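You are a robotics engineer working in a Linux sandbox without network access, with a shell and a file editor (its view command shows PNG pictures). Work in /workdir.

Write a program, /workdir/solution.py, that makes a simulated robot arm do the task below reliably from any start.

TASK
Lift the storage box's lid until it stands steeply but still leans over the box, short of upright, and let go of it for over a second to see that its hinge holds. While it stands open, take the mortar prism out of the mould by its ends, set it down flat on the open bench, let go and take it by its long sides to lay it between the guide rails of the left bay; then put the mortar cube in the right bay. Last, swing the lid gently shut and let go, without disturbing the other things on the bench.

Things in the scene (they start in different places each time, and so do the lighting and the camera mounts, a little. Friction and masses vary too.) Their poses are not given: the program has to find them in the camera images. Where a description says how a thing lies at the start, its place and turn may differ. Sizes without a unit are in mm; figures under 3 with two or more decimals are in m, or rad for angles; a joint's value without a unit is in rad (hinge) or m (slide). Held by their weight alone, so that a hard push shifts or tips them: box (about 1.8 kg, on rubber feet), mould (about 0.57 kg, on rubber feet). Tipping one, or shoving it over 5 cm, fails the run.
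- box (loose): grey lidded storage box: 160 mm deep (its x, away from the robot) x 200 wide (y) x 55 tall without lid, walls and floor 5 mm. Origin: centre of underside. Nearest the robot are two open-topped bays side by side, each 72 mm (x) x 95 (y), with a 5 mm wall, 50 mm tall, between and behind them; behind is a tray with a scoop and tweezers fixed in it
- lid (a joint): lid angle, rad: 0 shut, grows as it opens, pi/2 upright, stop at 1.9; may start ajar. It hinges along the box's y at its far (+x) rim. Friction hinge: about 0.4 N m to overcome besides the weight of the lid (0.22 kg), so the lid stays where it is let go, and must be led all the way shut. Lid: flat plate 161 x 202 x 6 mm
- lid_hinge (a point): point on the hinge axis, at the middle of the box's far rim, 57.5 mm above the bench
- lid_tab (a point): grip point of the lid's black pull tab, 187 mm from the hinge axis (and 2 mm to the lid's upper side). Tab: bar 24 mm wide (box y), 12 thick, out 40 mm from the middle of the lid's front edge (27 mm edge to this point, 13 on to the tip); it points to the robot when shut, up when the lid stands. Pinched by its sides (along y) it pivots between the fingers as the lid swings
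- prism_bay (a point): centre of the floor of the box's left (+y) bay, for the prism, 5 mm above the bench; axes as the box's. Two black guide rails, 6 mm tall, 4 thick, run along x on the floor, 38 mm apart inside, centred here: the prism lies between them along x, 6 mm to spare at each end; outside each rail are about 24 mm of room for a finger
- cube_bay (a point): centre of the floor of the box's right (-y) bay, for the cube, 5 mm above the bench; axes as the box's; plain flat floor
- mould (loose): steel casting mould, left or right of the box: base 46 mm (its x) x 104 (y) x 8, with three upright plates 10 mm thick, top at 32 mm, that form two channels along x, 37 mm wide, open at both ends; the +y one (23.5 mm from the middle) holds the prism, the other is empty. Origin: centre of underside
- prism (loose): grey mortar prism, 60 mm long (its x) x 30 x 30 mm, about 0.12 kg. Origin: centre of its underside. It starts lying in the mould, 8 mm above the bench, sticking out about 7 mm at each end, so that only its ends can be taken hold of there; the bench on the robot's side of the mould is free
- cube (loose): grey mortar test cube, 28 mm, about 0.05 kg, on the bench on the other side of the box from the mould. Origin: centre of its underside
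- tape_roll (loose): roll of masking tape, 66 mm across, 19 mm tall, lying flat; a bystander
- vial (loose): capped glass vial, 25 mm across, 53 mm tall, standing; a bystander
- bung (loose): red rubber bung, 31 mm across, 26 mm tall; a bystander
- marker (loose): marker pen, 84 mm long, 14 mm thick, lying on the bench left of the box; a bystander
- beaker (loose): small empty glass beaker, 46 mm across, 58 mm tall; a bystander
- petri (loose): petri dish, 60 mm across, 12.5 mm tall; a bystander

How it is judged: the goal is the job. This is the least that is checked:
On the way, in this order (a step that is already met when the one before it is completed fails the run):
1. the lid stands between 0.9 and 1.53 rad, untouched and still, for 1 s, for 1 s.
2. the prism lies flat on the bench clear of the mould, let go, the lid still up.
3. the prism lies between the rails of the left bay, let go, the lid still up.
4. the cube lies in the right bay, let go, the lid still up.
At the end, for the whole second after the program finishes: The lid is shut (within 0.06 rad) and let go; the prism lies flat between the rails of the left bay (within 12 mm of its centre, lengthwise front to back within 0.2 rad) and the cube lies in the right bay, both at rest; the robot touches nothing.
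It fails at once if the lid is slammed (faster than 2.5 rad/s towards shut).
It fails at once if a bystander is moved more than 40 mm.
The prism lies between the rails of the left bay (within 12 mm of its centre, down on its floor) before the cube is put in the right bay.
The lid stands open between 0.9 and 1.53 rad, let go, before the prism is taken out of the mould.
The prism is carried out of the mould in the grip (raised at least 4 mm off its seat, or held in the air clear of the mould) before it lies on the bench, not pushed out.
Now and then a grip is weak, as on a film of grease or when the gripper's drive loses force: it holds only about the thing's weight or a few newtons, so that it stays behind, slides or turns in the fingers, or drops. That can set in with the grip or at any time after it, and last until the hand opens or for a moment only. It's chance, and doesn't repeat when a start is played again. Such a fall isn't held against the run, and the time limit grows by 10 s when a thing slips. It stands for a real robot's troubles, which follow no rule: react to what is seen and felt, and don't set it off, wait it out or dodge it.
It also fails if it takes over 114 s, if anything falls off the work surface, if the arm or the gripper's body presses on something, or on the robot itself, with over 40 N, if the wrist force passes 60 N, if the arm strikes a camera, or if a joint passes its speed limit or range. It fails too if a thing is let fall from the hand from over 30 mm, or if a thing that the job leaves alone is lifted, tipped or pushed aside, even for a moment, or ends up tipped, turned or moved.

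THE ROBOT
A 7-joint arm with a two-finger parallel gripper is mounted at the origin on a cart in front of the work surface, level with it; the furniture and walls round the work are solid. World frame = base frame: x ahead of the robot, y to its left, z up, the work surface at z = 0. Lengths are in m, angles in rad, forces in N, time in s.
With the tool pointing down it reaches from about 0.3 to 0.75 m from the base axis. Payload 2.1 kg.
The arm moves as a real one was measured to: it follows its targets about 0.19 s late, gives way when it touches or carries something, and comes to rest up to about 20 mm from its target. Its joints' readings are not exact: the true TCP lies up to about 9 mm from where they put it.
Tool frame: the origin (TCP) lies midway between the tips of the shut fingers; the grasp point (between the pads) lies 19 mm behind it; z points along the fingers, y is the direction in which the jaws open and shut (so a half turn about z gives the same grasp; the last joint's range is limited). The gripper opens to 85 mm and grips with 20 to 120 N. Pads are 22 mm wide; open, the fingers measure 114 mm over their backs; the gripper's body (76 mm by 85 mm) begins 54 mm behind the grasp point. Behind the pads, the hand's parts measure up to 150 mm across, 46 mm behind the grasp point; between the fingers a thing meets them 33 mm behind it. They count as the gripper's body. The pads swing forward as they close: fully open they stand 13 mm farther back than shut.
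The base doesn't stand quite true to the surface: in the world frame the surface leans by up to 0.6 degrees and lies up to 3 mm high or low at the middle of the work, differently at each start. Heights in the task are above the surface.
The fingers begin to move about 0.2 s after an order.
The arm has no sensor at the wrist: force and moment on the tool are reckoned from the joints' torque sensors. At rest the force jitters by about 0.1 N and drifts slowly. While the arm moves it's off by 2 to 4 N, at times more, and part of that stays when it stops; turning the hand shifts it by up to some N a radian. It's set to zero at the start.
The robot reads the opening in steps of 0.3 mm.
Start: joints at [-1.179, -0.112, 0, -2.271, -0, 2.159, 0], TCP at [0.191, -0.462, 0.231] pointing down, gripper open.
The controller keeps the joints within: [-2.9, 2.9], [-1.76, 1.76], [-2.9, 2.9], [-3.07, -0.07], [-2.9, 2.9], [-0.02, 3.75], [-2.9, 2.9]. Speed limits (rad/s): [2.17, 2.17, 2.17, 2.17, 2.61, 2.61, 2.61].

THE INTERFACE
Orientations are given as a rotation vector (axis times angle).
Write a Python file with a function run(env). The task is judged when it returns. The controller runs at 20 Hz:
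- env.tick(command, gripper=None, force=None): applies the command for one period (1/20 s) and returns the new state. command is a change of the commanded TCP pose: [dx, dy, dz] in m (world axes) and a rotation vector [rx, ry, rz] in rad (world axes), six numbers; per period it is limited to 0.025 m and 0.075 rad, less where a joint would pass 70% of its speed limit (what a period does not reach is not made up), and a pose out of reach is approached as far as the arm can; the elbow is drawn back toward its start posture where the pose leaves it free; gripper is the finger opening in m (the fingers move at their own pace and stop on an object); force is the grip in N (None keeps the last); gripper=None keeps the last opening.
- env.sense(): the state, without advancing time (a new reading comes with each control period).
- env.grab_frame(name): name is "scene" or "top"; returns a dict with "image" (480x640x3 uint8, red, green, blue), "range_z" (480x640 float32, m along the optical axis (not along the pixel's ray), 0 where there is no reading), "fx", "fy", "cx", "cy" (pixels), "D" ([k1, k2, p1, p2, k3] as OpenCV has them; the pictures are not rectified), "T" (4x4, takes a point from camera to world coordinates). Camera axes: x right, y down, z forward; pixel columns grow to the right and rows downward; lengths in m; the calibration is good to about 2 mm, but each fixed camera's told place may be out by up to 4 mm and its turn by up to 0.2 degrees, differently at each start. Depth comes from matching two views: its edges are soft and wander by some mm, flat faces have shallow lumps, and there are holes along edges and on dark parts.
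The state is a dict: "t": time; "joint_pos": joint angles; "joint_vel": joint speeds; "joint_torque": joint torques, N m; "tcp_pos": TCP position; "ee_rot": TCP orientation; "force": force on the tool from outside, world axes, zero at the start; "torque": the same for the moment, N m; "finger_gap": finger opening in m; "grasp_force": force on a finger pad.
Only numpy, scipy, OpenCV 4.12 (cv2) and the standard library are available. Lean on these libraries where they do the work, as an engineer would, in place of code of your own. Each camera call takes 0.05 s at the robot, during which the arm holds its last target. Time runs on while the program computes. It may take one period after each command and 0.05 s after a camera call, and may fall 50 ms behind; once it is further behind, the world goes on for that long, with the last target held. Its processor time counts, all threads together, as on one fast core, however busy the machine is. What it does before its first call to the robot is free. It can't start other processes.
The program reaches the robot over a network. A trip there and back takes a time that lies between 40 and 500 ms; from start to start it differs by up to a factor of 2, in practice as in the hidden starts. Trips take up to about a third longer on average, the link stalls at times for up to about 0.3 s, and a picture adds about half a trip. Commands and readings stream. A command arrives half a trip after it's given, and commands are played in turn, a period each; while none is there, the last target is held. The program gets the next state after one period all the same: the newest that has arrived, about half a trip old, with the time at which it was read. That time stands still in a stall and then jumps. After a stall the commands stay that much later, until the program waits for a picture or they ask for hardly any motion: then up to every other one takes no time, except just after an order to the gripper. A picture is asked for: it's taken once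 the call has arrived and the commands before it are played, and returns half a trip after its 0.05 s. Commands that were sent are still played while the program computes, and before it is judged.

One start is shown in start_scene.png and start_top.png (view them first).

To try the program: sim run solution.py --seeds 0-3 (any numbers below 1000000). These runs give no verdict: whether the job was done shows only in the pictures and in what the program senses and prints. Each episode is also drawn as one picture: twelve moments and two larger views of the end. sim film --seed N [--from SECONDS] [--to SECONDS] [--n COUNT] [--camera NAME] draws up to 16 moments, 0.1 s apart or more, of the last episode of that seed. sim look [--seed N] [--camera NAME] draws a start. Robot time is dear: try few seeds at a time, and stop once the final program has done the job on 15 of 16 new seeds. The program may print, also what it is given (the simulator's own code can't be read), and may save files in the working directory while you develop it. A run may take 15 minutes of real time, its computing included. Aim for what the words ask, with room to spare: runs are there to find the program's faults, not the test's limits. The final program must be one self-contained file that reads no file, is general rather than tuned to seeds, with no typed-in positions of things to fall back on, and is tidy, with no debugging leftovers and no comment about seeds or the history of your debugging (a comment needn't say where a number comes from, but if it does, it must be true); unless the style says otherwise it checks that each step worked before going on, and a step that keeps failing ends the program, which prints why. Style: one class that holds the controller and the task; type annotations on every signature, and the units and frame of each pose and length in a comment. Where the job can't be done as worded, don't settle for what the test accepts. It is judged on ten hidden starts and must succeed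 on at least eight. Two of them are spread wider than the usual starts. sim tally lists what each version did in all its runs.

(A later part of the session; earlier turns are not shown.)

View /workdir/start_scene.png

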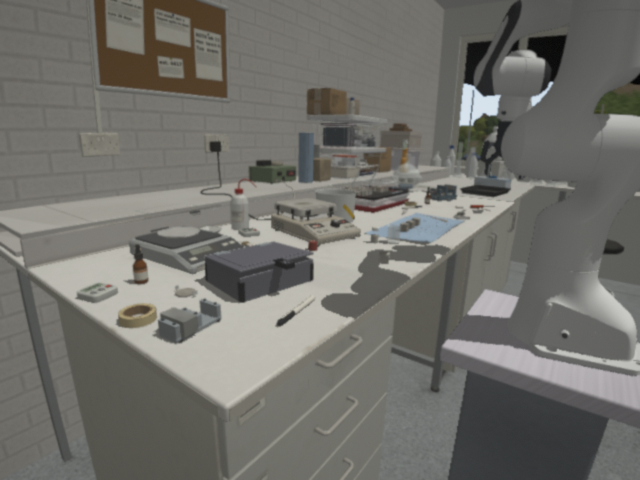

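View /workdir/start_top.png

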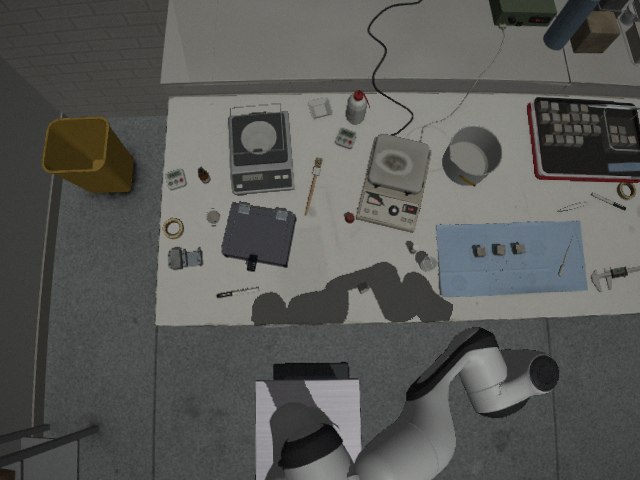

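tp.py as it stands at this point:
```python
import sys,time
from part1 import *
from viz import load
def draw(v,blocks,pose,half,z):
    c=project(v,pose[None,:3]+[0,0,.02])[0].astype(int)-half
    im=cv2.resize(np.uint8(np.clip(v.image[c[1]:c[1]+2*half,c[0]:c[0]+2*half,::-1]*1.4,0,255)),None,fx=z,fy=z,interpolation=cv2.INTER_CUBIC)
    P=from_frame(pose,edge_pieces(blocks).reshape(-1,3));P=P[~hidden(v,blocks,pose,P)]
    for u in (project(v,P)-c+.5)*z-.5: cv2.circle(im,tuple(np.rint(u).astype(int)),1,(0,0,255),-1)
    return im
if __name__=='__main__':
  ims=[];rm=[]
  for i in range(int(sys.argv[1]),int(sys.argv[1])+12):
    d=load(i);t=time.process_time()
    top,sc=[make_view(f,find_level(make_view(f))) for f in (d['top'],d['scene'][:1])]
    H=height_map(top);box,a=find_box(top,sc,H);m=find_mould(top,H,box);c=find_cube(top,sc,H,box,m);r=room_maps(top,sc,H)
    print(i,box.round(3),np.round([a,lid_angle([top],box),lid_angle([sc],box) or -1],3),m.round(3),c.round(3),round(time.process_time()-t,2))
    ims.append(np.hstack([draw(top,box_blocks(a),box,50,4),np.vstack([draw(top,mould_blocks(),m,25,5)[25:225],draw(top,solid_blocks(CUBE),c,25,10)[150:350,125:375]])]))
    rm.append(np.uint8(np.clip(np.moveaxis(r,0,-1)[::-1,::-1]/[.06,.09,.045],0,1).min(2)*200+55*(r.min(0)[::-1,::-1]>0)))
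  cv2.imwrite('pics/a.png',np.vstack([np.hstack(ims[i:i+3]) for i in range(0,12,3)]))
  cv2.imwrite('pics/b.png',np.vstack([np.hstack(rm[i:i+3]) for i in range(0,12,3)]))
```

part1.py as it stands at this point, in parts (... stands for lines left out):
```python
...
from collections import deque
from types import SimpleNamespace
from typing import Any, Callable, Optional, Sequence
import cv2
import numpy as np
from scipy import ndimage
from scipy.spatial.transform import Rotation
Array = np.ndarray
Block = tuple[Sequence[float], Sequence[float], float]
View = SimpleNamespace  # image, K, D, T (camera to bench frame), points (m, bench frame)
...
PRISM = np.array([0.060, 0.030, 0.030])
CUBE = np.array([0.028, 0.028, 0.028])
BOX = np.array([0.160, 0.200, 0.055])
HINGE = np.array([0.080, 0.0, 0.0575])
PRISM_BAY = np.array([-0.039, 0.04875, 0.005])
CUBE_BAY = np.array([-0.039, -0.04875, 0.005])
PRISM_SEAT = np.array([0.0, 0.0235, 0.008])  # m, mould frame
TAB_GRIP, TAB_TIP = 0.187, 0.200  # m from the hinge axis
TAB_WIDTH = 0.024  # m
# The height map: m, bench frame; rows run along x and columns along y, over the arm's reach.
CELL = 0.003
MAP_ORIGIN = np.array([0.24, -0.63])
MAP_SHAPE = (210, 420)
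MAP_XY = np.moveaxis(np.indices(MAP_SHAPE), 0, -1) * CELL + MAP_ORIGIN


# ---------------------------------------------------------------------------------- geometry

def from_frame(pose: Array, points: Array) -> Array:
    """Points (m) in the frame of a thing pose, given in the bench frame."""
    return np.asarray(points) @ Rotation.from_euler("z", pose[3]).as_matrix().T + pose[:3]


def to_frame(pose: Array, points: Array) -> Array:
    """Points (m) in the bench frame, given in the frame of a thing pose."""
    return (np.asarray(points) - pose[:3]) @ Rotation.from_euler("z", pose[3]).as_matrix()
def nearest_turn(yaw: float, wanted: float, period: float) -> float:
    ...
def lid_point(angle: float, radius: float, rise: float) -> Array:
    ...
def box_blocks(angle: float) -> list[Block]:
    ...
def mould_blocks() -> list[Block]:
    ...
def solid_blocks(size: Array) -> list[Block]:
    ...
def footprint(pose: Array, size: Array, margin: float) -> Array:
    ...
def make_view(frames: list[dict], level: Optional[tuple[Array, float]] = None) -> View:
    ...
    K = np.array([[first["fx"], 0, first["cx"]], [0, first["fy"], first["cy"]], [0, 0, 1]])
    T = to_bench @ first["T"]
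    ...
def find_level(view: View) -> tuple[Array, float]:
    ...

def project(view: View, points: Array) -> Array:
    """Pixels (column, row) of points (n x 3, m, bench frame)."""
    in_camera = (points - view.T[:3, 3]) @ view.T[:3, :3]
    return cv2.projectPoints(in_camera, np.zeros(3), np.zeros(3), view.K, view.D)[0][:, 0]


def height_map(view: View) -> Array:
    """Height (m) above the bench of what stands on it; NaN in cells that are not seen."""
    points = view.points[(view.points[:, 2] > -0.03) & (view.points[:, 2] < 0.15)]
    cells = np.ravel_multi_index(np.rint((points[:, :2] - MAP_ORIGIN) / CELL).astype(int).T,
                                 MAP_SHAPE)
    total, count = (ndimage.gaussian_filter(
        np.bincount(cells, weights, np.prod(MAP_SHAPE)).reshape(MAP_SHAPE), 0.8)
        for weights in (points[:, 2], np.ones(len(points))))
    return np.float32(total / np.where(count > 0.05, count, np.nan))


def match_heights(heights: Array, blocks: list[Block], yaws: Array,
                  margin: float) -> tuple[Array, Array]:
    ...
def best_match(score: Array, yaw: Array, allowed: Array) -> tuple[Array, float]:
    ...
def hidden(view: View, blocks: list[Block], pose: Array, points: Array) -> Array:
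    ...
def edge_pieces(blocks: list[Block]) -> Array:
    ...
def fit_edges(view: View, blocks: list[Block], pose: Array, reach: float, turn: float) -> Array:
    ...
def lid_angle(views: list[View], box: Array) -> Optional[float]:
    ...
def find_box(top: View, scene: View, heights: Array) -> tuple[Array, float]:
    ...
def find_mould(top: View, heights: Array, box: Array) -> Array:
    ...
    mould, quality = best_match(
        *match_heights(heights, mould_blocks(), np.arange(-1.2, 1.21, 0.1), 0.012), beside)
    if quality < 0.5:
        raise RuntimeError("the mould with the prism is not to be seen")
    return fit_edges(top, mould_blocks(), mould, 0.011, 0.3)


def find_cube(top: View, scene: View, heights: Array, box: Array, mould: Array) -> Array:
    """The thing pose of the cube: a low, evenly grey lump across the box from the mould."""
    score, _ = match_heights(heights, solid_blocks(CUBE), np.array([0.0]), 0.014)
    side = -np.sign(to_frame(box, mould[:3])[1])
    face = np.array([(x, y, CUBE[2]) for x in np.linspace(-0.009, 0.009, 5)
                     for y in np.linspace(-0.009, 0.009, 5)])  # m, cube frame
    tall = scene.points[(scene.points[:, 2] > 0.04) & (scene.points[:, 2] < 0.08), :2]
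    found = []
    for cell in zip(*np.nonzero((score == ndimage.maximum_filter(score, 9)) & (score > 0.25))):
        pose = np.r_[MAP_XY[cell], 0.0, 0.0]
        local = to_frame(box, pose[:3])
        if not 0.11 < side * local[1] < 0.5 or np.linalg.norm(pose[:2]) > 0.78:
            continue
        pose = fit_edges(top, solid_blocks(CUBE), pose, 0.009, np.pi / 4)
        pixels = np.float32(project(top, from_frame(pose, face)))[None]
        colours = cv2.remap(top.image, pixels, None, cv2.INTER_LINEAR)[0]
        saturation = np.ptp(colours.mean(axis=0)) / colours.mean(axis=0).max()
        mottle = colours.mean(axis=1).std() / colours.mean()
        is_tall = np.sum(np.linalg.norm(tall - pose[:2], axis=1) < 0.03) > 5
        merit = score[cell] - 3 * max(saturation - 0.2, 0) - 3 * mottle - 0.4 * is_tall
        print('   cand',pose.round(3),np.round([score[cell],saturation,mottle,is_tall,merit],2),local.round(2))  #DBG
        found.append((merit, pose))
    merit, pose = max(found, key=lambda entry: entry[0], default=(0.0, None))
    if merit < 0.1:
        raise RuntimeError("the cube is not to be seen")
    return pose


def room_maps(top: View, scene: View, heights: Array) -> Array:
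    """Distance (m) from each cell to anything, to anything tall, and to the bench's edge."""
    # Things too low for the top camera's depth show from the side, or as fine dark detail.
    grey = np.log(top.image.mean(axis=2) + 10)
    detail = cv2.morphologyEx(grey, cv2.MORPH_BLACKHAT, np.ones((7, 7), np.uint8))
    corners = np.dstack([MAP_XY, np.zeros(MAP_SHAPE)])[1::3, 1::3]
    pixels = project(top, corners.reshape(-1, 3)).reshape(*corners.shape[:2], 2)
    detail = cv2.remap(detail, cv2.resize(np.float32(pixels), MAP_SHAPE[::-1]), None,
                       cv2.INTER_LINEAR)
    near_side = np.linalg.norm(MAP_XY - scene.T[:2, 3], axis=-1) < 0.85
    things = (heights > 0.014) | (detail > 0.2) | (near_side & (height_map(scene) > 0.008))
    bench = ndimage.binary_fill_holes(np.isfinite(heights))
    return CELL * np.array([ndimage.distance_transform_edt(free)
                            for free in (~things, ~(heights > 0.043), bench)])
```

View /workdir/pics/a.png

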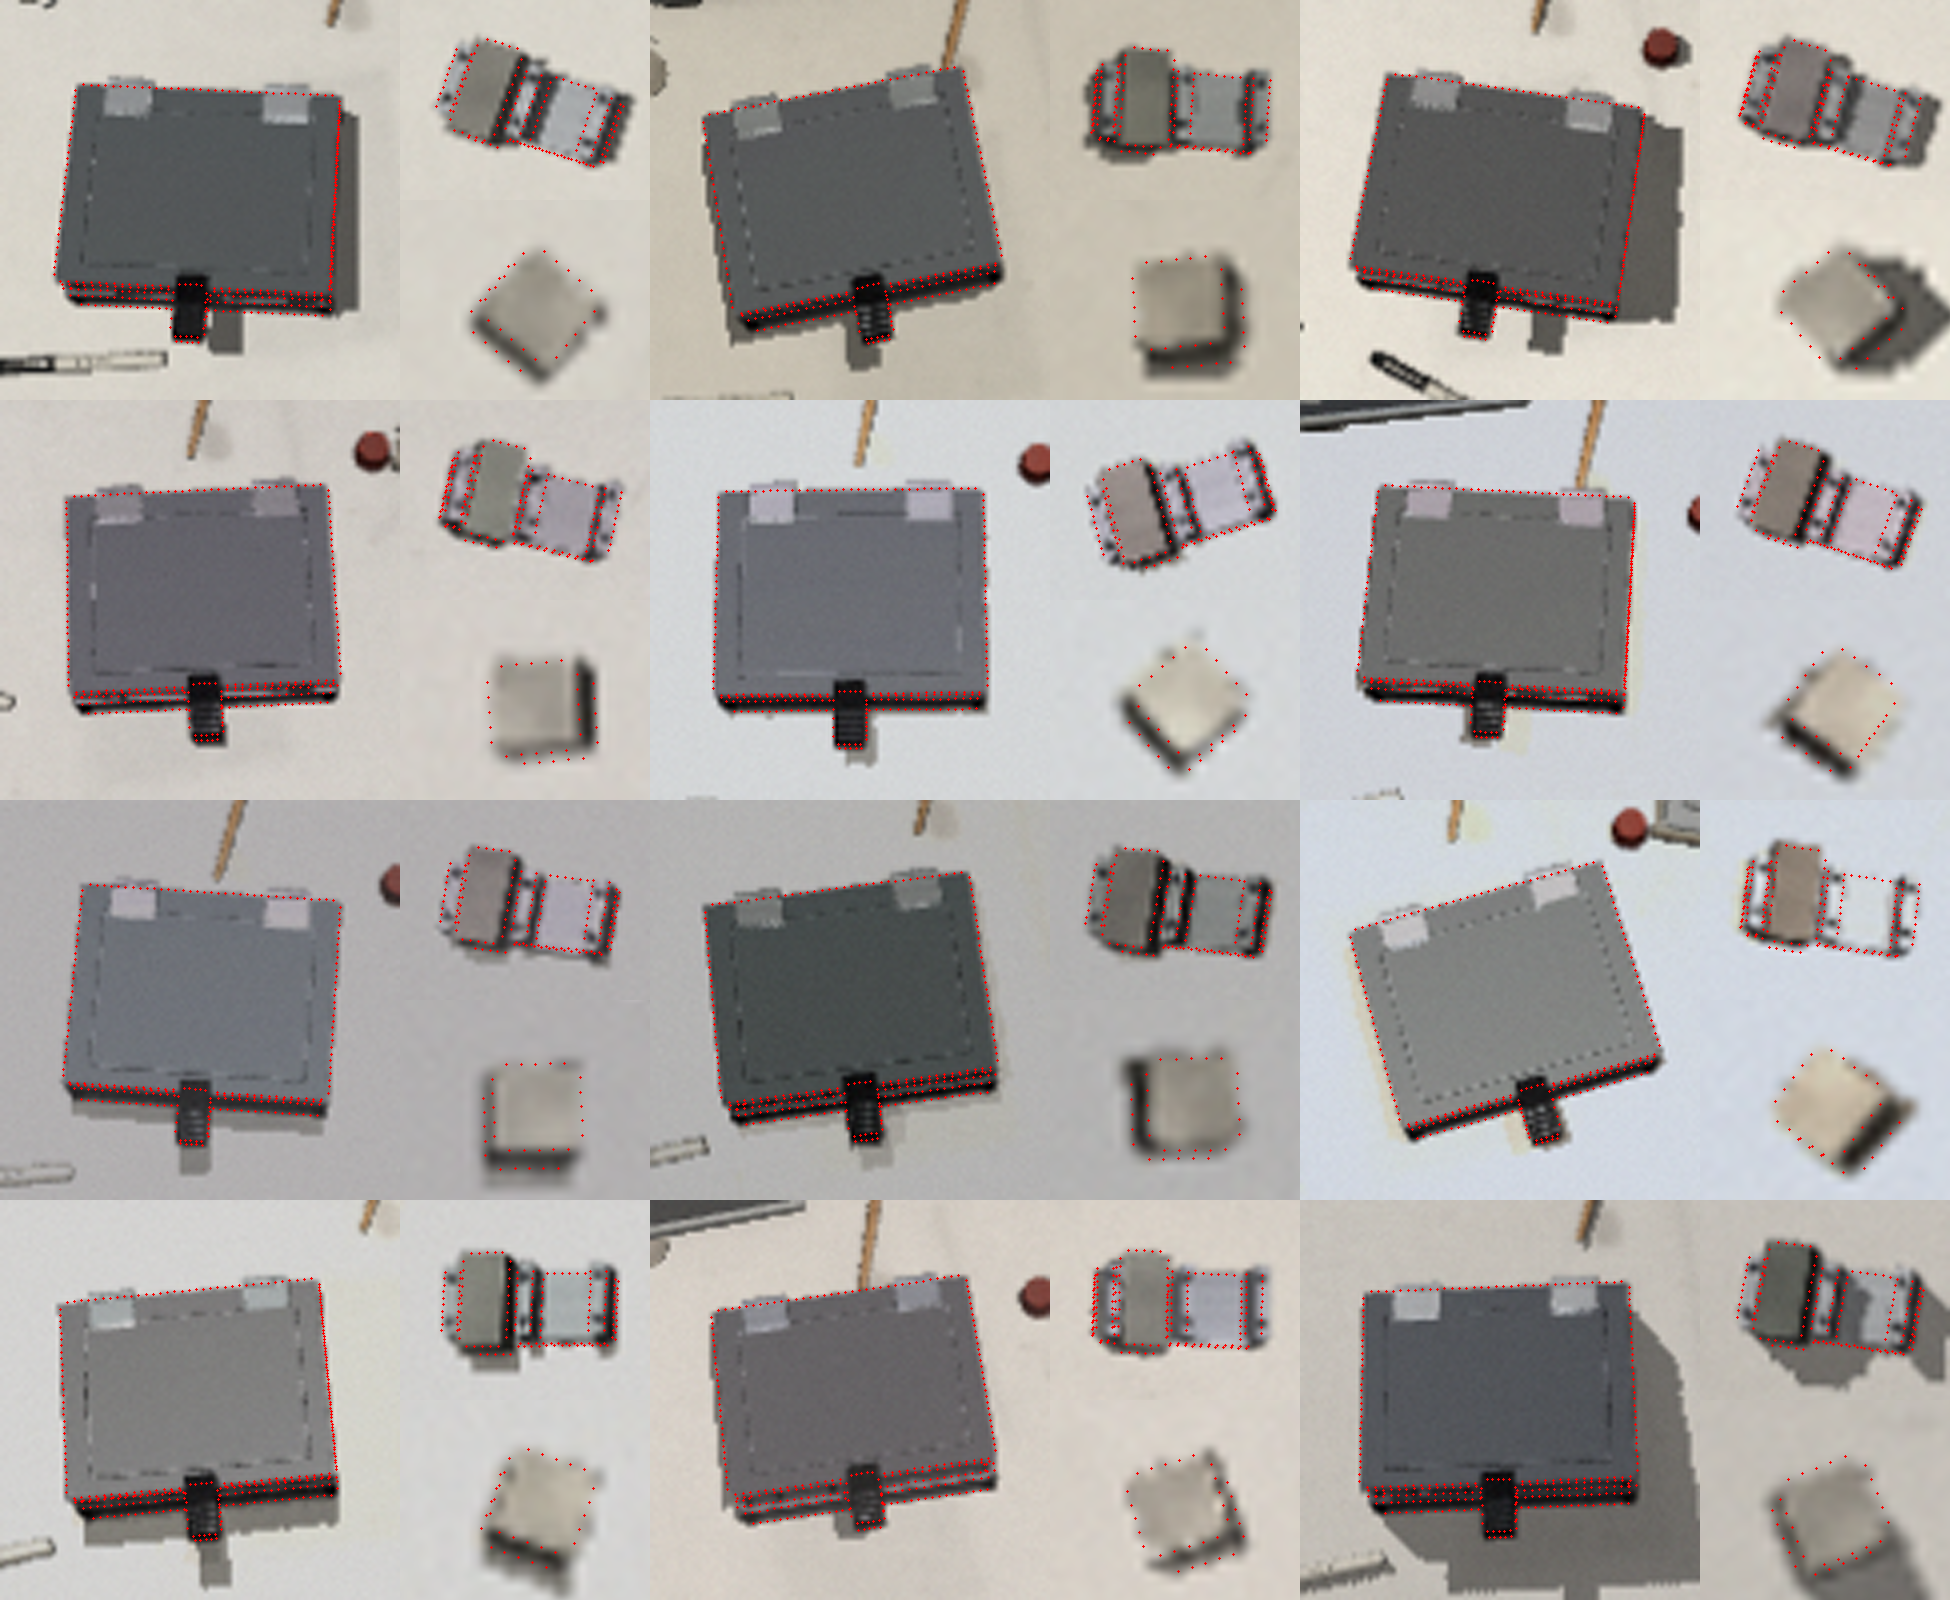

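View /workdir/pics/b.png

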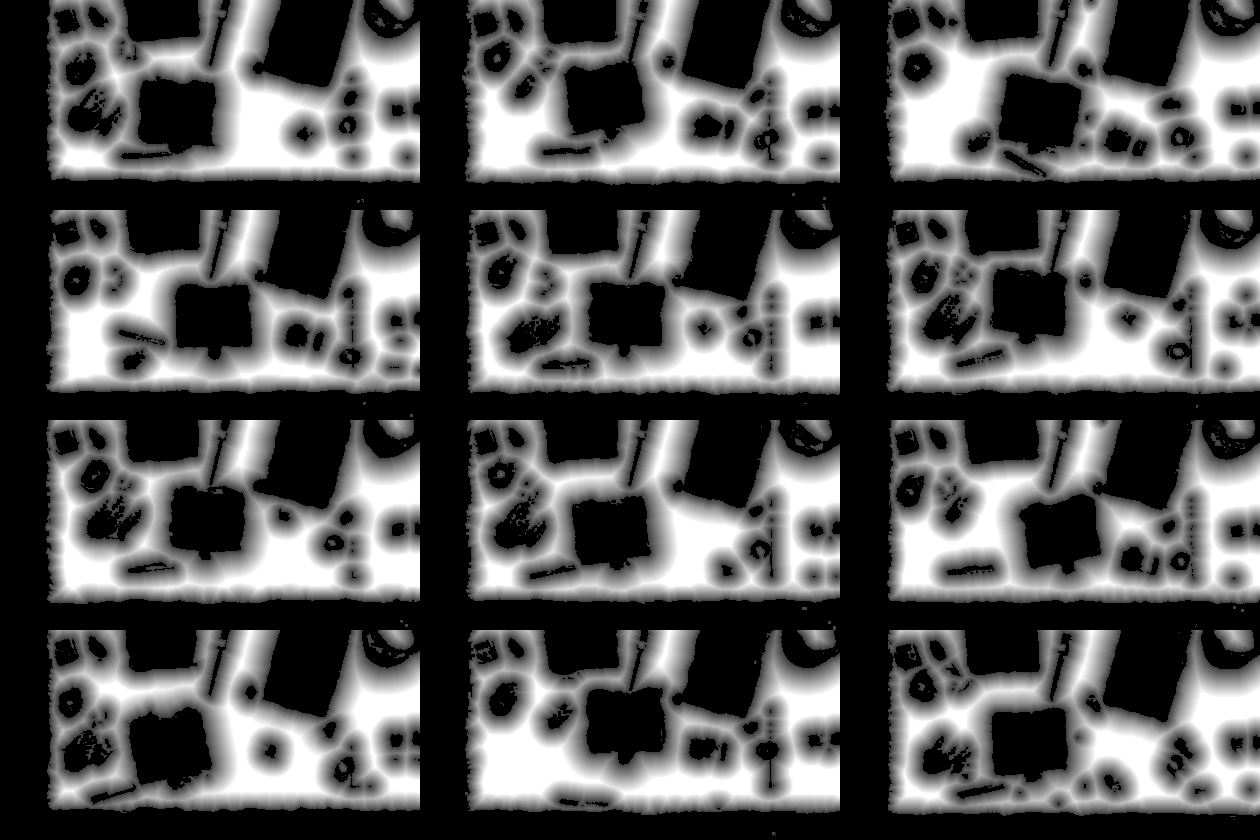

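```bash
cd /workdir; python - <<'E'
s=open('part1.py').read()
a=s.index('def find_cube');b=s.index('def room_maps')
s=s[:a]+'''def find_cube(top: View, scene: View, heights: Array, box: Array, mould: Array) -> Array:
    """The thing pose of the cube: a low lump of an even, warm grey, across the box from the mould."""
    score, _ = match_heights(heights, solid_blocks(CUBE), np.array([0.0]), 0.014)
    side = -np.sign(to_frame(box, mould[:3])[1])
    face = np.array([(x, y, CUBE[2]) for x in np.linspace(-0.009, 0.009, 5)
                     for y in np.linspace(-0.009, 0.009, 5)])  # m, cube frame
    tall = scene.points[(scene.points[:, 2] > 0.04) & (scene.points[:, 2] < 0.08), :2]
    found = []
    for cell in zip(*np.nonzero((score == ndimage.maximum_filter(score, 9)) & (score > 0.5))):
        pose = np.r_[MAP_XY[cell], 0.0, 0.0]
        aside = side * to_frame(box, pose[:3])[1]
        if not 0.12 < aside < 0.52 or np.linalg.norm(pose[:2]) > 0.78:
            continue
        pose = fit_edges(top, solid_blocks(CUBE), pose, 0.009, np.pi / 4)
        own, around = (colours_at(top, from_frame(pose, face * [k, k, 1])) for k in (1, 2.5))
        colour, bench = own.mean(axis=0), np.median(around, axis=0)
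        saturation = np.ptp(colour) / colour.max()
        warmth = np.log(colour[0] / colour[2] * bench[2] / bench[0])
        mottle = own.mean(axis=1).std() / own.mean()
        is_blank = around.std(axis=0).max() < 0.02 * around.mean()
        is_tall = np.sum(np.linalg.norm(tall - pose[:2], axis=1) < 0.03) > 5
        merit = (score[cell] + 5 * min(warmth, 0.04) - 3 * max(saturation - 0.22, 0) - 1.5 * mottle
                 - 0.5 * is_blank - 0.3 * is_tall - max(aside - 0.35, 0))
        print('   cand',pose.round(3),np.round([score[cell],saturation,warmth,mottle,is_blank,is_tall,merit],2))  #DBG
        found.append((merit, pose))
    merit, pose = max(found, key=lambda entry: entry[0], default=(0.0, None))
    if merit < 0.2:
        raise RuntimeError("the cube is not to be seen")
    return pose


'''+s[b:]
s=s.replace('''def height_map(''','''def colours_at(view: View, points: Array) -> Array:
    """The picture's colours (n x 3) at points (n x 3, m, bench frame)."""
    return cv2.remap(view.image, np.float32(project(view, points))[None], None, cv2.INTER_LINEAR)[0]


def height_map(''',1)
s=s.replace('''

# ---------------------------------------------------------------------------------- geometry
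''','''
# The arm. Links as modified Denavit-Hartenberg rows: a (m), d (m), alpha (quarter turns).
PERIOD = 0.05  # s
START_JOINTS = np.array([-1.179, -0.112, 0.0, -2.271, 0.0, 2.159, 0.0])
LINKS = ((0, 0.333, 0), (0, 0, -1), (0, 0.316, 1), (0.0825, 0, 1), (-0.0825, 0.384, -1),
         (0, 0, 1), (0.088, 0.2804, 1))
JOINT_SPRING = np.diag([40.0, 30, 50, 25, 35, 25, 10])  # N m / rad
TOOL_SPRING = np.diag([400.0, 400, 400, 15, 15, 15])  # N / m and N m / rad
JOINT_FRICTION = np.array([0.4, 0.8, 0.6, 1.1, 0.7, 0.9, 0.4])  # N m, the share made up for
JOINT_BIAS = np.array([0.0, -0.8, 0.0, 0.5, 0.0, -0.3, 0.0])  # N m

# How the hand is led.
FAST, BRISK, CREEP = 0.40, 0.16, 0.025  # m/s
TURN_RATE = 1.1  # rad/s
TRAVEL_Z = 0.10  # m above the bench, for the TCP
FRONT_LANE = -0.07  # m, box x: the TCP passes the standing lid no farther back than this
PAD_HALF_WIDTH = 0.011  # m
TIP_HEIGHT = 0.013  # m from a held thing's underside up to the fingertips
TAB_DEPTH = 0.014  # m from the tab's grip point down to the TCP
LEAN = 0.17  # rad; keeps the wrist off the standing lid while the fingers are in a bay
LID_OPEN = 1.37  # rad
TRIES = 4


# ---------------------------------------------------------------------------------- geometry

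def kinematics(joints: Array) -> tuple[Array, Rotation, Array]:
    """TCP position (m), orientation and 6x7 Jacobian in the base frame, for joints in rad."""
    frames = [np.eye(4)]
    for (a, d, quarter), angle in zip(LINKS, joints):
        ca, sa, c, s = 1 - abs(quarter), quarter, np.cos(angle), np.sin(angle)
        frames.append(frames[-1] @ [[c, -s, 0, a], [s * ca, c * ca, -sa, -sa * d],
                                    [s * sa, c * sa, ca, ca * d], [0, 0, 0, 1]])
    axes, origins = np.array(frames)[1:, :3, 2], np.array(frames)[1:, :3, 3]
    jacobian = np.vstack([np.cross(axes, origins[-1] - origins).T, axes.T])
    return origins[-1], Rotation.from_matrix(frames[-1][:3, :3]), jacobian


def tip_setback(opening: float) -> float:
    """How far (m) the fingertips stand behind the TCP at an opening (m)."""
    return 0.013 * (opening / 0.085) ** 2

''')
open('part1.py','w').write(s)
E
cat > part2.py <<'E'


def free_spot(room: Array, needed: Sequence[float], near: Array) -> Array:
    """The bench point (m, bench frame) close to `near` that best has the room needed (m)."""
    lack = np.maximum(np.reshape(needed, (3, 1, 1)) - room, 0).sum(axis=0)
    radius = np.linalg.norm(MAP_XY, axis=-1)
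    lack += np.maximum(0.39 - radius, 0) + np.maximum(radius - 0.62, 0)
    cost = 25 * lack + np.linalg.norm(MAP_XY - near[:2], axis=-1)
    return np.r_[MAP_XY[np.unravel_index(np.argmin(cost), MAP_SHAPE)], 0.0]


class BoxPacker:
    """The arm's controller and the task."""

    def __init__(self, env: Any) -> None:
        self.env = env
        self.readings = deque([env.sense()], maxlen=6)  # the latest distinct states
        self.sent = kinematics(START_JOINTS)[:2]  # commanded position (m) and turn, base frame
        self.trim = np.zeros(6)  # correction of the command: m and rad, base frame
        self.drag = np.zeros(7)  # the way each joint was last led, -1 to 1
        self.trail = deque(maxlen=16)  # the latest targets: hand poses
        self.levels = {}  # camera name: (4x4 world to bench frame, depth scale)
        self.to_base = np.eye(4)  # bench frame to base frame, m
        self.target = np.r_[self.sent[0], START_JOINTS[0], 0.0]  # hand pose
        self.held_width = 0.0  # m; 0 while the hand should be empty
        self.last_held = np.zeros(3)  # m, bench frame: where the hand last had its load
        self.box = self.mould = self.prism = self.cube = np.zeros(4)  # thing poses
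        self.lid = 0.0  # rad
        self.heights = self.first_heights = np.zeros(MAP_SHAPE)  # m: latest and first height map
        self.room = np.zeros((3, *MAP_SHAPE))  # m, see room_maps

    # ------------------------------------------------------------------------------- sensing

    def hand(self) -> Array:
        """The hand pose as last read."""
        state = self.readings[-1]
        position = (state["tcp_pos"] - self.to_base[:3, 3]) @ self.to_base[:3, :3]
        yaw, pitch, _ = Rotation.from_rotvec(state["ee_rot"]).as_euler("ZYX")
        return np.r_[position, yaw, -pitch]

    def force(self) -> Array:
        """The force on the tool (N, base frame), averaged over the latest readings."""
        return np.mean([state["force"] for state in self.readings], axis=0)

    def lost_load(self) -> bool:
        """Whether the fingers have closed past what they should be holding."""
        return self.readings[-1]["finger_gap"] < self.held_width - 0.007

    def look(self, camera: str, count: int = 1) -> View:
        """Take `count` pictures with a camera."""
        frames = [self.env.grab_frame(camera) for _ in range(count)]
        if camera not in self.levels:
            self.levels[camera] = find_level(make_view(frames))
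        return make_view(frames, self.levels[camera])

    def recalibrate(self, excess: Array) -> None:
        """Take note that the hand's position reads too high by `excess` (m, bench frame)."""
        self.to_base[:3, 3] += self.to_base[:3, :3] @ excess
        self.target = self.target - np.r_[excess, 0, 0]
        self.trail.clear()

    # -------------------------------------------------------------------------------- motion

    def in_base(self, pose: Array) -> tuple[Array, Rotation]:
        """Position (m) and orientation in the base frame for a hand pose."""
        return (self.to_base[:3, :3] @ pose[:3] + self.to_base[:3, 3],
                Rotation.from_euler("ZYX", [pose[3], -pose[4], np.pi]))

    def path_error(self) -> Array:
        """The way (m and rad, base frame) from the hand to its recent path, whatever the lag."""
        if len(self.trail) < self.trail.maxlen:
            return np.zeros(6)
        weights = np.array([1, 1, 1, 0.1, 0.1])  # a radian counts as 0.1 m
        path = ndimage.zoom(np.array(self.trail)[2:-5], (12, 1), order=1, mode="nearest")
        if np.linalg.norm((path[-1] - path[0]) * weights) > 0.07:
            return np.zeros(6)
        nearest = path[np.argmin(np.linalg.norm((path - self.hand()) * weights, axis=1))]
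        position, turn = self.in_base(nearest)
        state = self.readings[-1]
        return np.r_[position - state["tcp_pos"],
                     (turn * Rotation.from_rotvec(state["ee_rot"]).inv()).as_rotvec()]

    def step(self, pose: Array, correct: bool = True, **gripper: float) -> None:
        """Aim at a hand pose for one period.

        The arm acts as a soft spring with sticky joints, so the command leads the target by the
        stretch that overcomes the friction. If `correct`, the remaining error is trimmed away.
        """
        (old_position, old_turn), (position, turn) = self.in_base(self.target), self.in_base(pose)
        self.target = np.array(pose)
        self.trail.append(self.target)
        error = self.path_error() if correct else np.zeros(6)
        limit = np.repeat([0.012, 0.05], 3)  # m, rad
        self.trim = np.clip(self.trim + 0.06 * error, -limit, limit)

        joints = self.readings[-1]["joint_pos"]
        jacobian = kinematics(joints)[2]
        inverse = np.linalg.pinv(jacobian)
        advance = np.r_[position - old_position, (turn * old_turn.inv()).as_rotvec()]
        elbow = joints[2] - np.clip(joints[2], -0.03, 0.03)
        elbow_drift = -0.035 * elbow * (np.eye(7) - inverse @ jacobian)[2]
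        joint_advance = inverse @ (advance + 0.15 * error) + elbow_drift  # rad
        self.drag = np.clip(self.drag + np.clip(joint_advance / 0.002, -0.5, 0.5), -1, 1)
        spring = JOINT_SPRING + jacobian.T @ TOOL_SPRING @ jacobian
        lead = self.trim + jacobian @ np.linalg.solve(spring,
                                                      JOINT_FRICTION * self.drag + JOINT_BIAS)

        shift = position + lead[:3] - self.sent[0]
        twist = (Rotation.from_rotvec(lead[3:]) * turn * self.sent[1].inv()).as_rotvec()
        command = np.r_[shift, twist]
        command /= max(1.0, np.linalg.norm(shift) / 0.0245, np.linalg.norm(twist) / 0.073,
                       np.abs(inverse @ command).max() / 0.066)
        self.sent = self.sent[0] + command[:3], Rotation.from_rotvec(command[3:]) * self.sent[1]
        state = self.env.tick(command, **gripper)
        if state["t"] > self.readings[-1]["t"]:
            self.readings.append(state)
        if self.held_width and not self.lost_load():
            self.last_held = self.hand()[:3]

    def wait(self, seconds: float, correct: bool = False) -> None:
        """Hold the target."""
        for _ in range(round(seconds / PERIOD)):
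            self.step(self.target, correct)

    def move(self, poses: Sequence[Array], speed: float, correct: bool = True,
             stop: Optional[Callable[[], bool]] = None) -> bool:
        """Pass smoothly through hand poses at `speed` m/s; False if `stop` cut that short."""
        poses = np.vstack([self.target, *poses])
        legs = np.diff(poses, axis=0)
        times = np.cumsum(np.r_[0, np.hypot(np.linalg.norm(legs[:, :3], axis=1) / speed,
                                            np.linalg.norm(legs[:, 3:], axis=1) / TURN_RATE)])
        ticks = np.arange(-2 * PERIOD, times[-1] + 4 * PERIOD, PERIOD)
        path = np.transpose([np.interp(ticks, times, values) for values in poses.T])
        for pose in ndimage.uniform_filter1d(path, 7, axis=0, mode="nearest"):
            self.step(pose, correct)
            if stop and stop():
                return False
        return True

    def settle(self, tolerance: float, patience: float = 1.6) -> None:
        """Wait, for `patience` s at most, until the hand is within `tolerance` m of its target."""
        for _ in range(round(patience / PERIOD)):
            miss = self.hand() - self.target
            if np.linalg.norm(miss[:3]) < tolerance and abs(miss[3]) < 0.03:
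                return
            self.step(self.target)

    def pushed(self, limit: float) -> Callable[[], bool]:
        """A test for the force having changed by over `limit` N from what it is now."""
        resting = self.force()
        return lambda: bool(np.linalg.norm(self.readings[-1]["force"] - resting) > limit)

    def touch(self, direction: Array, distance: float, speed: float) -> Optional[Array]:
        """Feel along a unit direction (bench frame) for up to `distance` m at `speed` m/s.

        Returns the hand pose at which something stopped the hand, or None.
        """
        start, forces = self.target, [self.force() @ direction]
        for tick in range(round((distance / speed + 0.6) / PERIOD)):
            self.step(start + np.r_[direction, 0, 0] * min(speed * PERIOD * (tick + 1), distance))
            old, new = self.readings[-3], self.readings[-1]
            pace = (new["tcp_pos"] - old["tcp_pos"]) @ direction / (new["t"] - old["t"])
            forces.append(new["force"] @ direction)
            resistance = np.percentile(forces[-30:], 75) - forces[-1]
            if resistance > 8 or (resistance > 2.5 and pace < 0.3 * speed and tick > 8):
                contact = self.hand()
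                self.target = self.target + np.r_[direction, 0, 0] * (
                    (contact - self.target)[:3] @ direction)
                self.trail.clear()
                return contact
            if self.lost_load():
                break
        return None

    def travel(self, goal: Array) -> bool:
        """Go to a hand pose by way of the box's front; False if the load fell on the way."""
        start = np.r_[self.target[:2], max(self.target[2], TRAVEL_Z), self.target[3:]]
        ends = to_frame(self.box, [start[:3], goal[:3]])
        lane = np.minimum(ends, [FRONT_LANE, np.inf, np.inf])
        if ends[:, 0].max() < PRISM_BAY[0] + 0.01 or min(ends[:, 1] * np.sign(ends[0, 1])) > 0.2:
            lane = ends
        route = from_frame(self.box, [ends[0], *lane, ends[1]])
        share = np.cumsum(np.r_[0, np.linalg.norm(np.diff(route, axis=0), axis=1) + 1e-6])
        turns = start[3:] + np.outer(share / share[-1], goal[3:] - start[3:])
        return self.move(np.c_[route, turns], FAST, stop=self.lost_load)

    def rise(self, height: float = TRAVEL_Z) -> bool:
        """Go straight up to `height` m above the bench; False if the load was lost."""
        goal = np.r_[self.target[:2], max(height, self.target[2]), self.target[3:]]
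        return self.move([goal], BRISK, stop=self.lost_load)

    def open_to(self, opening: float) -> None:
        """Order the fingers to an opening (m) without waiting for them."""
        self.held_width = 0.0
        self.step(self.target, False, gripper=opening)

    def release(self, opening: float) -> None:
        """Open the fingers to `opening` m and wait until they are there."""
        self.open_to(opening)
        for _ in range(40):
            if self.readings[-1]["finger_gap"] > opening - 0.004:
                return
            self.step(self.target, False)

    def grasp(self, width: float, force: float) -> bool:
        """Close with `force` N; True if something `width` m wide is then held firmly."""
        self.step(self.target, False, gripper=0.0, force=force)
        for _ in range(45):
            gap, earlier = self.readings[-1]["finger_gap"], self.readings[-4]["finger_gap"]
            firm = self.readings[-1]["grasp_force"] > 0.4 * force
            if gap < width - 0.007 or (firm and earlier - gap < 0.0007):
                break
            self.step(self.target, False)
        self.held_width = width if firm and abs(gap - width) < 0.005 else 0.0
        self.last_held = self.hand()[:3]
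        return self.held_width > 0

    # ----------------------------------------------------------------------------------- lid

    def in_box(self, point: Array, lean: float = 0.0) -> Array:
        """The hand pose at a point (m, box frame), square to the box, with a lean in rad."""
        return np.r_[from_frame(self.box, point), self.box[3], lean]

    def at_tab(self, angle: float, back: float = 0.0) -> Array:
        """The hand pose that pinches the tab at a lid angle (rad), or `back` m in front of it."""
        return self.in_box(lid_point(angle, TAB_GRIP, 0.002) - [back, 0, TAB_DEPTH])

    def calibrate(self) -> None:
        """Touch the bench and the tab's tip, to tie the arm's readings to the camera's."""
        tip = lid_point(self.lid, TAB_TIP, -0.004)  # m, box frame
        spot = free_spot(self.room, (0.04, 0.10, 0.03), from_frame(self.box, tip))
        above = np.r_[spot + [0, 0, TRAVEL_Z], self.box[3], 0]
        self.open_to(0.0)
        self.move([above + [0, 0, 0.02, 0, 0], above - [0, 0, TRAVEL_Z - 0.02, 0, 0]], FAST)
        self.settle(0.004)
        contact = self.touch(np.array([0, 0, -1.0]), 0.04, CREEP)
        if contact is None:
            raise RuntimeError("the bench was not felt where it is seen")
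        self.recalibrate(np.array([0, 0, contact[2]]))

        forward = np.array([np.cos(self.box[3]), np.sin(self.box[3]), 0])
        expected = self.in_box(tip - [PAD_HALF_WIDTH, 0, 0.012])
        before = expected - np.r_[0.018 * forward, 0, 0]
        self.move([np.r_[above[:2], before[2], above[3:]], before - np.r_[0.01 * forward, 0, 0],
                   before], 0.25)
        self.settle(0.003)
        contact = self.touch(forward, 0.036, 0.014)
        if contact is None:
            raise RuntimeError("the lid's tab was not felt where it is seen")
        self.recalibrate(forward * ((contact - expected)[:3] @ forward))
        self.open_to(0.06)
        self.move([expected - np.r_[0.006 * forward, 0, 0]], BRISK, False)
        self.release(0.06)

    def pinch_tab(self) -> bool:
        """Come at the tab from the front and pinch it by its sides."""
        if not self.move([self.at_tab(self.lid)], 0.1, stop=self.pushed(12)):
            return False
        self.settle(0.002)
        if not self.grasp(TAB_WIDTH, 25):
            return False
        # The soft arm has been drawn onto the tab's centre line.
        sideways = np.array([-np.sin(self.box[3]), np.cos(self.box[3]), 0])
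        self.recalibrate(sideways * to_frame(self.box, self.hand()[:3])[1])
        self.target = self.at_tab(self.lid)
        return True

    def swing_lid(self, goal: float, tolerance: float) -> None:
        """Lead the lid to within `tolerance` of an angle (rad), let go and see that it stays."""
        for _ in range(TRIES):
            if self.pinch_tab():
                strained = self.pushed(18)
                arc = [self.at_tab(a) for a in np.linspace(self.lid, max(goal, 0.08), 30)]
                led = self.move(arc, 0.1, False, lambda: self.lost_load() or strained())
                self.wait(0.5)
                if led and goal == 0:
                    self.touch(np.array([0, 0, -1.0]), 0.035, CREEP)
            self.target = np.r_[self.hand()[:3], self.target[3:]]
            self.release(0.06)
            self.move([self.in_box(to_frame(self.box, self.target[:3]) + [-0.06, 0, 0.015])], BRISK)
            self.wait(0.8)
            angle = lid_angle([self.look("scene")], self.box)
            if angle is None:
                raise RuntimeError("the lid is not to be seen")
            self.lid = max(angle, 0.0)
            if abs(self.lid - goal) < tolerance:
                return
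            self.face_tab()
        raise RuntimeError(f"the lid stands at {self.lid:.2f} rad and not at {goal:.2f}")

    def face_tab(self) -> None:
        """Bring the open hand in front of the tab."""
        self.open_to(0.06)
        goal = self.at_tab(self.lid, 0.045)
        ends = to_frame(self.box, [self.target[:3], goal[:3]])
        self.move([self.in_box([ends[:, 0].min(), ends[0, 1], ends[:, 2].max()]), goal], FAST)
        self.settle(0.01)

    # ------------------------------------------------------------------------ prism and cube

    def pick(self, thing: Array, yaw: float, lean: float, width: float) -> bool:
        """Take the thing at a thing pose, `width` m across the jaws, with a yaw and lean in rad."""
        grip = np.r_[thing[:2], thing[2] + TIP_HEIGHT - tip_setback(width), yaw, lean]
        grip[:2] += 0.004 * np.sin(lean) * np.array([np.cos(yaw), np.sin(yaw)])
        hover = grip + [0, 0, 0.032, 0, 0]
        self.open_to(min(width + 0.03, 0.085))
        if np.linalg.norm(self.target[:2] - grip[:2]) > 0.02:
            self.travel(np.r_[grip[:2], max(TRAVEL_Z, hover[2]), grip[3:]])
        self.move([hover], BRISK)
        self.settle(0.003)
        if self.move([grip], 0.06, stop=self.pushed(7)):
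            self.settle(0.002, 1.0)
            if self.grasp(width, 50):
                self.in_hand = to_frame(np.r_[self.hand()[:4]], thing[:3]) * [1, 0, 1]
                return self.rise()
        return False

    def put(self, goal: Array, yaw: float, nudges: Sequence[Sequence[float]]) -> bool:
        """Set the load down at a point (m, bench frame) with a hand yaw in rad, and let go."""
        seat = np.r_[from_frame(np.r_[goal, yaw], -self.in_hand), yaw, self.target[4]]
        if not self.travel(np.r_[seat[:2], TRAVEL_Z, seat[3:]]):
            return False
        if nudges:
            self.move([seat + [0, 0, 0.062, 0, 0]], BRISK)
            self.settle(0.0015)
        self.move([seat + [0, 0, 0.013, 0, 0]], 0.07 if nudges else BRISK, stop=self.pushed(9))
        self.settle(0.0015 if nudges else 0.004)
        contact = self.touch(np.array([0, 0, -1.0]), 0.025, CREEP)
        if contact is None:
            return False
        self.placed = np.r_[from_frame(contact[:4], self.in_hand), contact[3]]
        self.release(self.held_width + (0.012 if nudges else 0.02))
        return True

    def view_of(self, point: Array) -> View:
        """Move the arm out of the top camera's way and look at a point (m, bench frame)."""
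        bearing = np.arctan2(point[1], point[0]) + 0.55
        self.travel(np.r_[0.46 * np.cos(bearing), 0.46 * np.sin(bearing), TRAVEL_Z + 0.02,
                          self.target[3:]])
        return self.look("top", 2)

    def survey(self) -> None:
        """Find the things on the bench."""
        top, scene = self.look("top", 3), self.look("scene")
        self.to_base = np.linalg.inv(self.levels["top"][0])
        self.target = self.hand()
        self.heights = self.first_heights = height_map(top)
        self.box, self.lid = find_box(top, scene, self.heights)
        self.mould = find_mould(top, self.heights, self.box)
        self.prism = np.r_[from_frame(self.mould, PRISM_SEAT), self.mould[3]]
        self.cube = find_cube(top, scene, self.heights, self.box, self.mould)
        self.room = room_maps(top, scene, self.heights)

    def pack(self) -> None:
        """Do the whole job."""
        self.survey()
        self.calibrate()
        self.swing_lid(LID_OPEN, 0.11)
        side = np.sign(to_frame(self.box, self.mould[:3])[1])
        spot = free_spot(self.room, (0.06, 0.085, 0.045), self.prism[:3] - [0.1, 0, 0])
        self.pick(self.prism, self.prism[3] + side * np.pi / 2, 0, PRISM[0])
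        self.put(spot, self.box[3] + side * np.pi / 2, ())
        self.rise(0.045)
        self.pick(self.placed, self.placed[3] - side * np.pi / 2, LEAN, PRISM[1])
        self.put(from_frame(self.box, PRISM_BAY), self.box[3], [0])
        self.rise()
        self.view_of(from_frame(self.box, PRISM_BAY))
        self.pick(self.cube, nearest_turn(self.cube[3], self.box[3], np.pi / 2), LEAN, CUBE[1])
        self.put(from_frame(self.box, CUBE_BAY), self.box[3], [0])
        self.rise()
        self.view_of(from_frame(self.box, PRISM_BAY))
        self.face_tab()
        self.swing_lid(0.0, 0.04)


def run(env: Any) -> None:
    """Do the job, or say why it was given up."""
    try:
        BoxPacker(env).pack()
    except RuntimeError as reason:
        print(f"Stopped: {reason}")
E
cat > tail.py <<'E'

import pickle, traceback
np.set_printoptions(precision=4,suppress=True,linewidth=200)
_run=run
class Rec:
    def __init__(s,e): s.e=e;s.L=[];s.F=[];s.o=None
    def sense(s): return s.e.sense()
    def grab_frame(s,n):
        f=s.e.grab_frame(n);s.F.append((n,s.e.sense()['t'],f));return f
    def tick(s,c,**k):
        if 'INJECT' in globals(): k=INJECT(s,k)
        st=s.e.tick(c,**k);o=s.o
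        if o: s.L.append((st,o.target.copy(),o.hand(),o.trim.copy()))
        return st
def _wrap(n,extra=None):
    f=getattr(BoxPacker,n,None)
    if f is None: return
    def g(self,*a,**k):
        self.env.o=self
        r=f(self,*a,**k);s=self.readings[-1]
        print('%5.1f %s'%(s['t'],n),'' if isinstance(r,View) or r is None else r,extra(self,a,r,s) if extra else '')
        return r
    setattr(BoxPacker,n,g)
_wrap('survey',lambda o,a,r,s:f'box {o.box} lid {o.lid:.3f} mould {o.mould} cube {o.cube}')
_wrap('recalibrate',lambda o,a,r,s:(a[0]*1e3).round(1))
_wrap('grasp',lambda o,a,r,s:f"gap {s['finger_gap']*1e3:.1f} F {s['grasp_force']:.0f} err {((o.hand()-o.target)*1e3).round(1)}")
_wrap('swing_lid',lambda o,a,r,s:round(o.lid,3))
for n in ('touch','put','lower'): _wrap(n)
_wrap('search',lambda o,a,r,s:f'in box {(to_frame(o.box,r[:3])*1e3).round(1)} {r[3]-o.box[3]:.3f} box {o.box}')
def run(env):
    e=Rec(env)
    try: _run(e)
    except Exception: print(traceback.format_exc())
    finally:
        k='%.5f'%e.F[0][2]['T'][0,3];print('log',k)
        pickle.dump(dict(L=e.L,F=e.F,**{n:getattr(e.o,n) for n in('box','mould','levels','to_base')}),open('/workdir/data/r_%s.pkl'%k,'wb'))
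E
cat > mk.sh <<'E'
cat part1.py part2.py | grep -v '#DBG' > solution.py; cat solution.py tail.py > dev.py
E
sh mk.sh; OMP_NUM_THREADS=1 python tp.py 0; sim run dev.py --seeds 0
```

```text
   cand [ 0.467 -0.283  0.    -0.707] [0.9  0.11 0.05 0.04 0.   0.   1.01]
0 [ 0.524  0.094  0.    -0.046] [0.231 0.231 0.232] [ 0.503  0.362  0.    -0.3  ] [ 0.467 -0.283  0.    -0.707] 1.15
   cand [0.419 0.221 0.    0.   ] [ 0.53  0.11 -0.    0.3   0.    0.    0.07]
   cand [0.594 0.324 0.    0.079] [0.87 0.15 0.03 0.04 0.   0.   0.97]
1 [0.57  0.071 0.    0.179] [0.136 0.136 0.136] [ 0.484 -0.252  0.    -0.115] [0.594 0.324 0.    0.079] 1.1
   cand [0.435 0.373 0.    0.039] [ 0.64  0.07 -0.    0.    1.    0.    0.13]
   cand [ 0.437  0.22   0.    -0.864] [0.91 0.12 0.02 0.04 0.   0.   0.93]
   cand [0.65  0.388 0.    0.079] [ 0.54  0.15 -0.24  0.18  0.    0.   -0.97]
   cand [0.668 0.379 0.    0.353] [ 0.58  0.14 -0.28  0.17  0.    0.   -1.06]
2 [ 0.529  0.026  0.    -0.166] [0.2   0.203 0.181] [ 0.438 -0.22   0.    -0.315] [ 0.437  0.22   0.    -0.864] 1.16
   cand [0.404 0.234 0.    0.079] [0.9  0.09 0.05 0.04 0.   0.   1.04]
   cand [0.656 0.381 0.    0.118] [0.52 0.13 0.08 0.19 0.   0.   0.4 ]
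3 [ 0.543 -0.014  0.     0.033] [0.205 0.21  0.194] [ 0.482 -0.283  0.    -0.26 ] [0.404 0.234 0.    0.079] 1.04
   cand [ 0.402 -0.436  0.    -0.039] [ 0.66  0.19 -0.03  0.01  0.    0.    0.4 ]
   cand [ 0.479 -0.353  0.    -0.785] [ 0.5   0.01 -0.    0.05  0.    1.    0.11]
   cand [ 0.512 -0.226  0.     0.628] [0.82 0.1  0.13 0.04 0.   0.   0.96]
   cand [ 0.563 -0.338  0.     0.746] [0.83 0.01 0.03 0.27 0.   0.   0.55]
   cand [ 0.562 -0.293  0.    -0.432] [ 0.59  0.02 -0.    0.    1.    0.    0.08]
4 [ 0.549  0.009  0.    -0.058] [0.118 0.109 0.135] [0.477 0.304 0.    0.24 ] [ 0.512 -0.226  0.     0.628] 1.06
   cand [ 0.545 -0.239  0.    -0.668] [0.87 0.13 0.18 0.05 0.   0.   1.  ]
   cand [ 0.581 -0.39   0.     0.746] [0.81 0.   0.06 0.32 0.   0.   0.43]
   cand [ 0.652 -0.107  0.    -0.118] [ 0.89  0.58  0.9   0.27  0.    0.   -0.37]
5 [ 0.584  0.057  0.    -0.087] [0.162 0.157 0.171] [ 0.504  0.316  0.    -0.345] [ 0.545 -0.239  0.    -0.668] 1.1
   cand [ 0.408 -0.44   0.     0.157] [ 0.66  0.19 -0.03  0.01  0.    0.    0.38]
   cand [ 0.466 -0.438  0.    -0.079] [ 0.54  0.17 -0.02  0.01  0.    0.    0.35]
   cand [ 0.573 -0.409  0.    -0.942] [0.56 0.02 0.12 0.26 0.   0.   0.31]
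   cand [ 0.585 -0.224  0.     0.039] [0.89 0.08 0.08 0.04 0.   0.   1.04]
6 [ 0.564  0.003  0.    -0.045] [0.094 0.093 0.099] [ 0.541  0.305  0.    -0.095] [ 0.585 -0.224  0.     0.039] 1.05
   cand [ 0.41  -0.436  0.    -0.039] [ 0.6   0.22 -0.01  0.01  0.    0.    0.39]
   cand [ 0.416 -0.294  0.     0.   ] [0.94 0.11 0.1  0.05 0.   0.   1.06]
   cand [ 0.438 -0.136  0.    -0.511] [0.5  0.01 0.   0.   1.   0.   0.01]
   cand [ 0.467 -0.374  0.     0.   ] [0.51 0.02 0.   0.07 0.   1.   0.05]
   cand [ 0.588 -0.371  0.    -0.942] [ 0.71  0.06  0.05  0.59  0.    0.   -0.07]
   cand [ 0.614 -0.435  0.    -0.157] [ 0.55  0.22 -0.    0.01  0.    0.    0.37]
7 [0.533 0.05  0.    0.122] [0.227 0.227 0.229] [ 0.518  0.345  0.    -0.13 ] [ 0.416 -0.294  0.     0.   ] 1.16
   cand [0.424 0.181 0.    0.   ] [0.58 0.02 0.05 0.06 0.   0.   0.7 ]
   cand [ 0.579  0.292  0.    -0.707] [0.88 0.16 0.25 0.04 0.   0.   1.03]
   cand [ 0.64   0.405  0.    -0.118] [ 0.63  0.02 -0.07  0.1   0.    0.    0.07]
8 [ 0.524 -0.033  0.     0.188] [0.117 0.108 0.126] [ 0.439 -0.269  0.    -0.24 ] [ 0.579  0.292  0.    -0.707] 1.08
   cand [ 0.509 -0.182  0.    -0.275] [0.87 0.11 0.11 0.04 0.   0.   1.01]
   cand [ 0.57  -0.362  0.    -0.825] [0.66 0.03 0.02 0.32 0.   0.   0.18]
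   cand [ 0.677 -0.124  0.    -0.118] [ 0.95  0.56  0.81  0.34  0.    0.   -0.38]
   cand [ 0.767 -0.025  0.     0.589] [0.57 0.22 0.22 0.21 0.   0.   0.44]
9 [0.518 0.115 0.    0.171] [0.175 0.183 0.162] [0.492 0.378 0.    0.08 ] [ 0.509 -0.182  0.    -0.275] 1.07
   cand [0.588 0.226 0.    0.196] [0.88 0.11 0.04 0.03 0.   0.   1.03]
   cand [ 0.632  0.401  0.    -0.825] [0.58 0.2  0.1  0.25 0.   0.   0.36]
   cand [0.641 0.375 0.    0.942] [ 0.53  0.07 -0.23  0.03  0.    0.   -0.69]
   cand [ 0.67   0.408  0.    -0.903] [0.51 0.12 0.06 0.09 0.   0.   0.54]
10 [0.585 0.012 0.    0.03 ] [0.267 0.263 0.278] [ 0.509 -0.232  0.    -0.16 ] [0.588 0.226 0.    0.196] 1.08
   cand [ 0.392 -0.437  0.     0.393] [0.52 0.17 0.01 0.12 0.   0.   0.25]
   cand [ 0.418 -0.184  0.     0.393] [0.83 0.1  0.04 0.03 0.   0.   0.98]
   cand [ 0.526 -0.391  0.    -0.746] [0.83 0.07 0.03 0.27 0.   0.   0.47]
   cand [ 0.648 -0.126  0.    -0.275] [ 0.64  0.56  0.76  0.3   0.    1.   -0.95]
11 [0.526 0.054 0.    0.057] [0.238 0.239 0.233] [ 0.468  0.315  0.    -0.125] [ 0.418 -0.184  0.     0.393] 1.15
seed 0: ran (102.47 s, 1.18 s of it while the program computed)
  peaks (forces smoothed over 0.04 s; joint_speed as a share of its limit): {'wrist_N': 22.6, 'joint_speed': 0.55}
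  printed:
      0.0 survey  box [ 0.5243  0.0921  0.     -0.0495] lid 0.237 mould [ 0.5022  0.3623  0.     -0.3   ] cube [ 0.4677 -0.2826  0.     -0.7069]
      6.6 touch [ 0.3835 -0.0773  0.0056 -0.0425  0.0079] 
      6.6 recalibrate  [0.  0.  5.6]
     10.6 touch [ 0.3991  0.0979  0.0872 -0.0496 -0.0007] 
     10.6 recalibrate  [ 1.1 -0.1  0. ]
     14.7 grasp True gap 23.3 F 26 err [ 1.7 -0.6  2.6  3.8 -2.8]
     14.7 recalibrate  [-0.  -0.5 -0. ]
     19.7 swing_lid  1.272
     27.2 grasp True gap 59.0 F 56 err [ 3.3  1.1  1.   2.4 -5.2]
     32.4 touch [0.4055 0.3864 0.0068 1.5223 0.0108] 
     33.2 put True 
     39.2 grasp True gap 28.9 F 50 err [ 1.9  3.8  1.3  0.9 -3.5]
     46.9 touch [ 0.4886  0.1436  0.0165 -0.0444  0.1652] 
     47.5 put True 
     55.9 grasp True gap 27.0 F 51 err [ 4.  -1.9  1.3  9.6 -5.5]
     62.9 touch [ 0.4877  0.0448  0.0173 -0.0517  0.1802] 
     63.5 put True 
     70.5 grasp True gap 23.6 F 29 err [ 0.3 -1.4 -1.4 -0.5  2.4]
     70.5 recalibrate  [-0.1 -1.3 -0. ]
     74.9 touch [ 0.4167  0.0993  0.0416 -0.0418 -0.0086] 
     81.0 grasp True gap 23.3 F 25 err [ 3.6  0.5  2.5  8.8 -3. ]
     81.0 recalibrate  [0.  0.6 0. ]
     82.4 touch [ 0.4212  0.0972  0.0571 -0.0405 -0.0044] 
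     89.2 grasp True gap 23.3 F 26 err [ 2.2 -0.   1.7  4.7 -3.9]
     89.2 recalibrate  [0.  0.1 0. ]
     90.6 touch [ 0.4199  0.0972  0.0572 -0.0447 -0.0064] 
     96.1 grasp True gap 23.6 F 25 err [ 0.5  0.4 -2.5  2.9 -2.7]
     96.1 recalibrate  [0.  0.4 0. ]
     97.5 touch [ 0.4181  0.0973  0.0544 -0.0466 -0.008 ] 
    Stopped: the lid stands at 0.05 rad and not at 0.00
    log 0.26295
seed 0 drawn, picture: /workdir/pics/film_14_0.png
1 run
```

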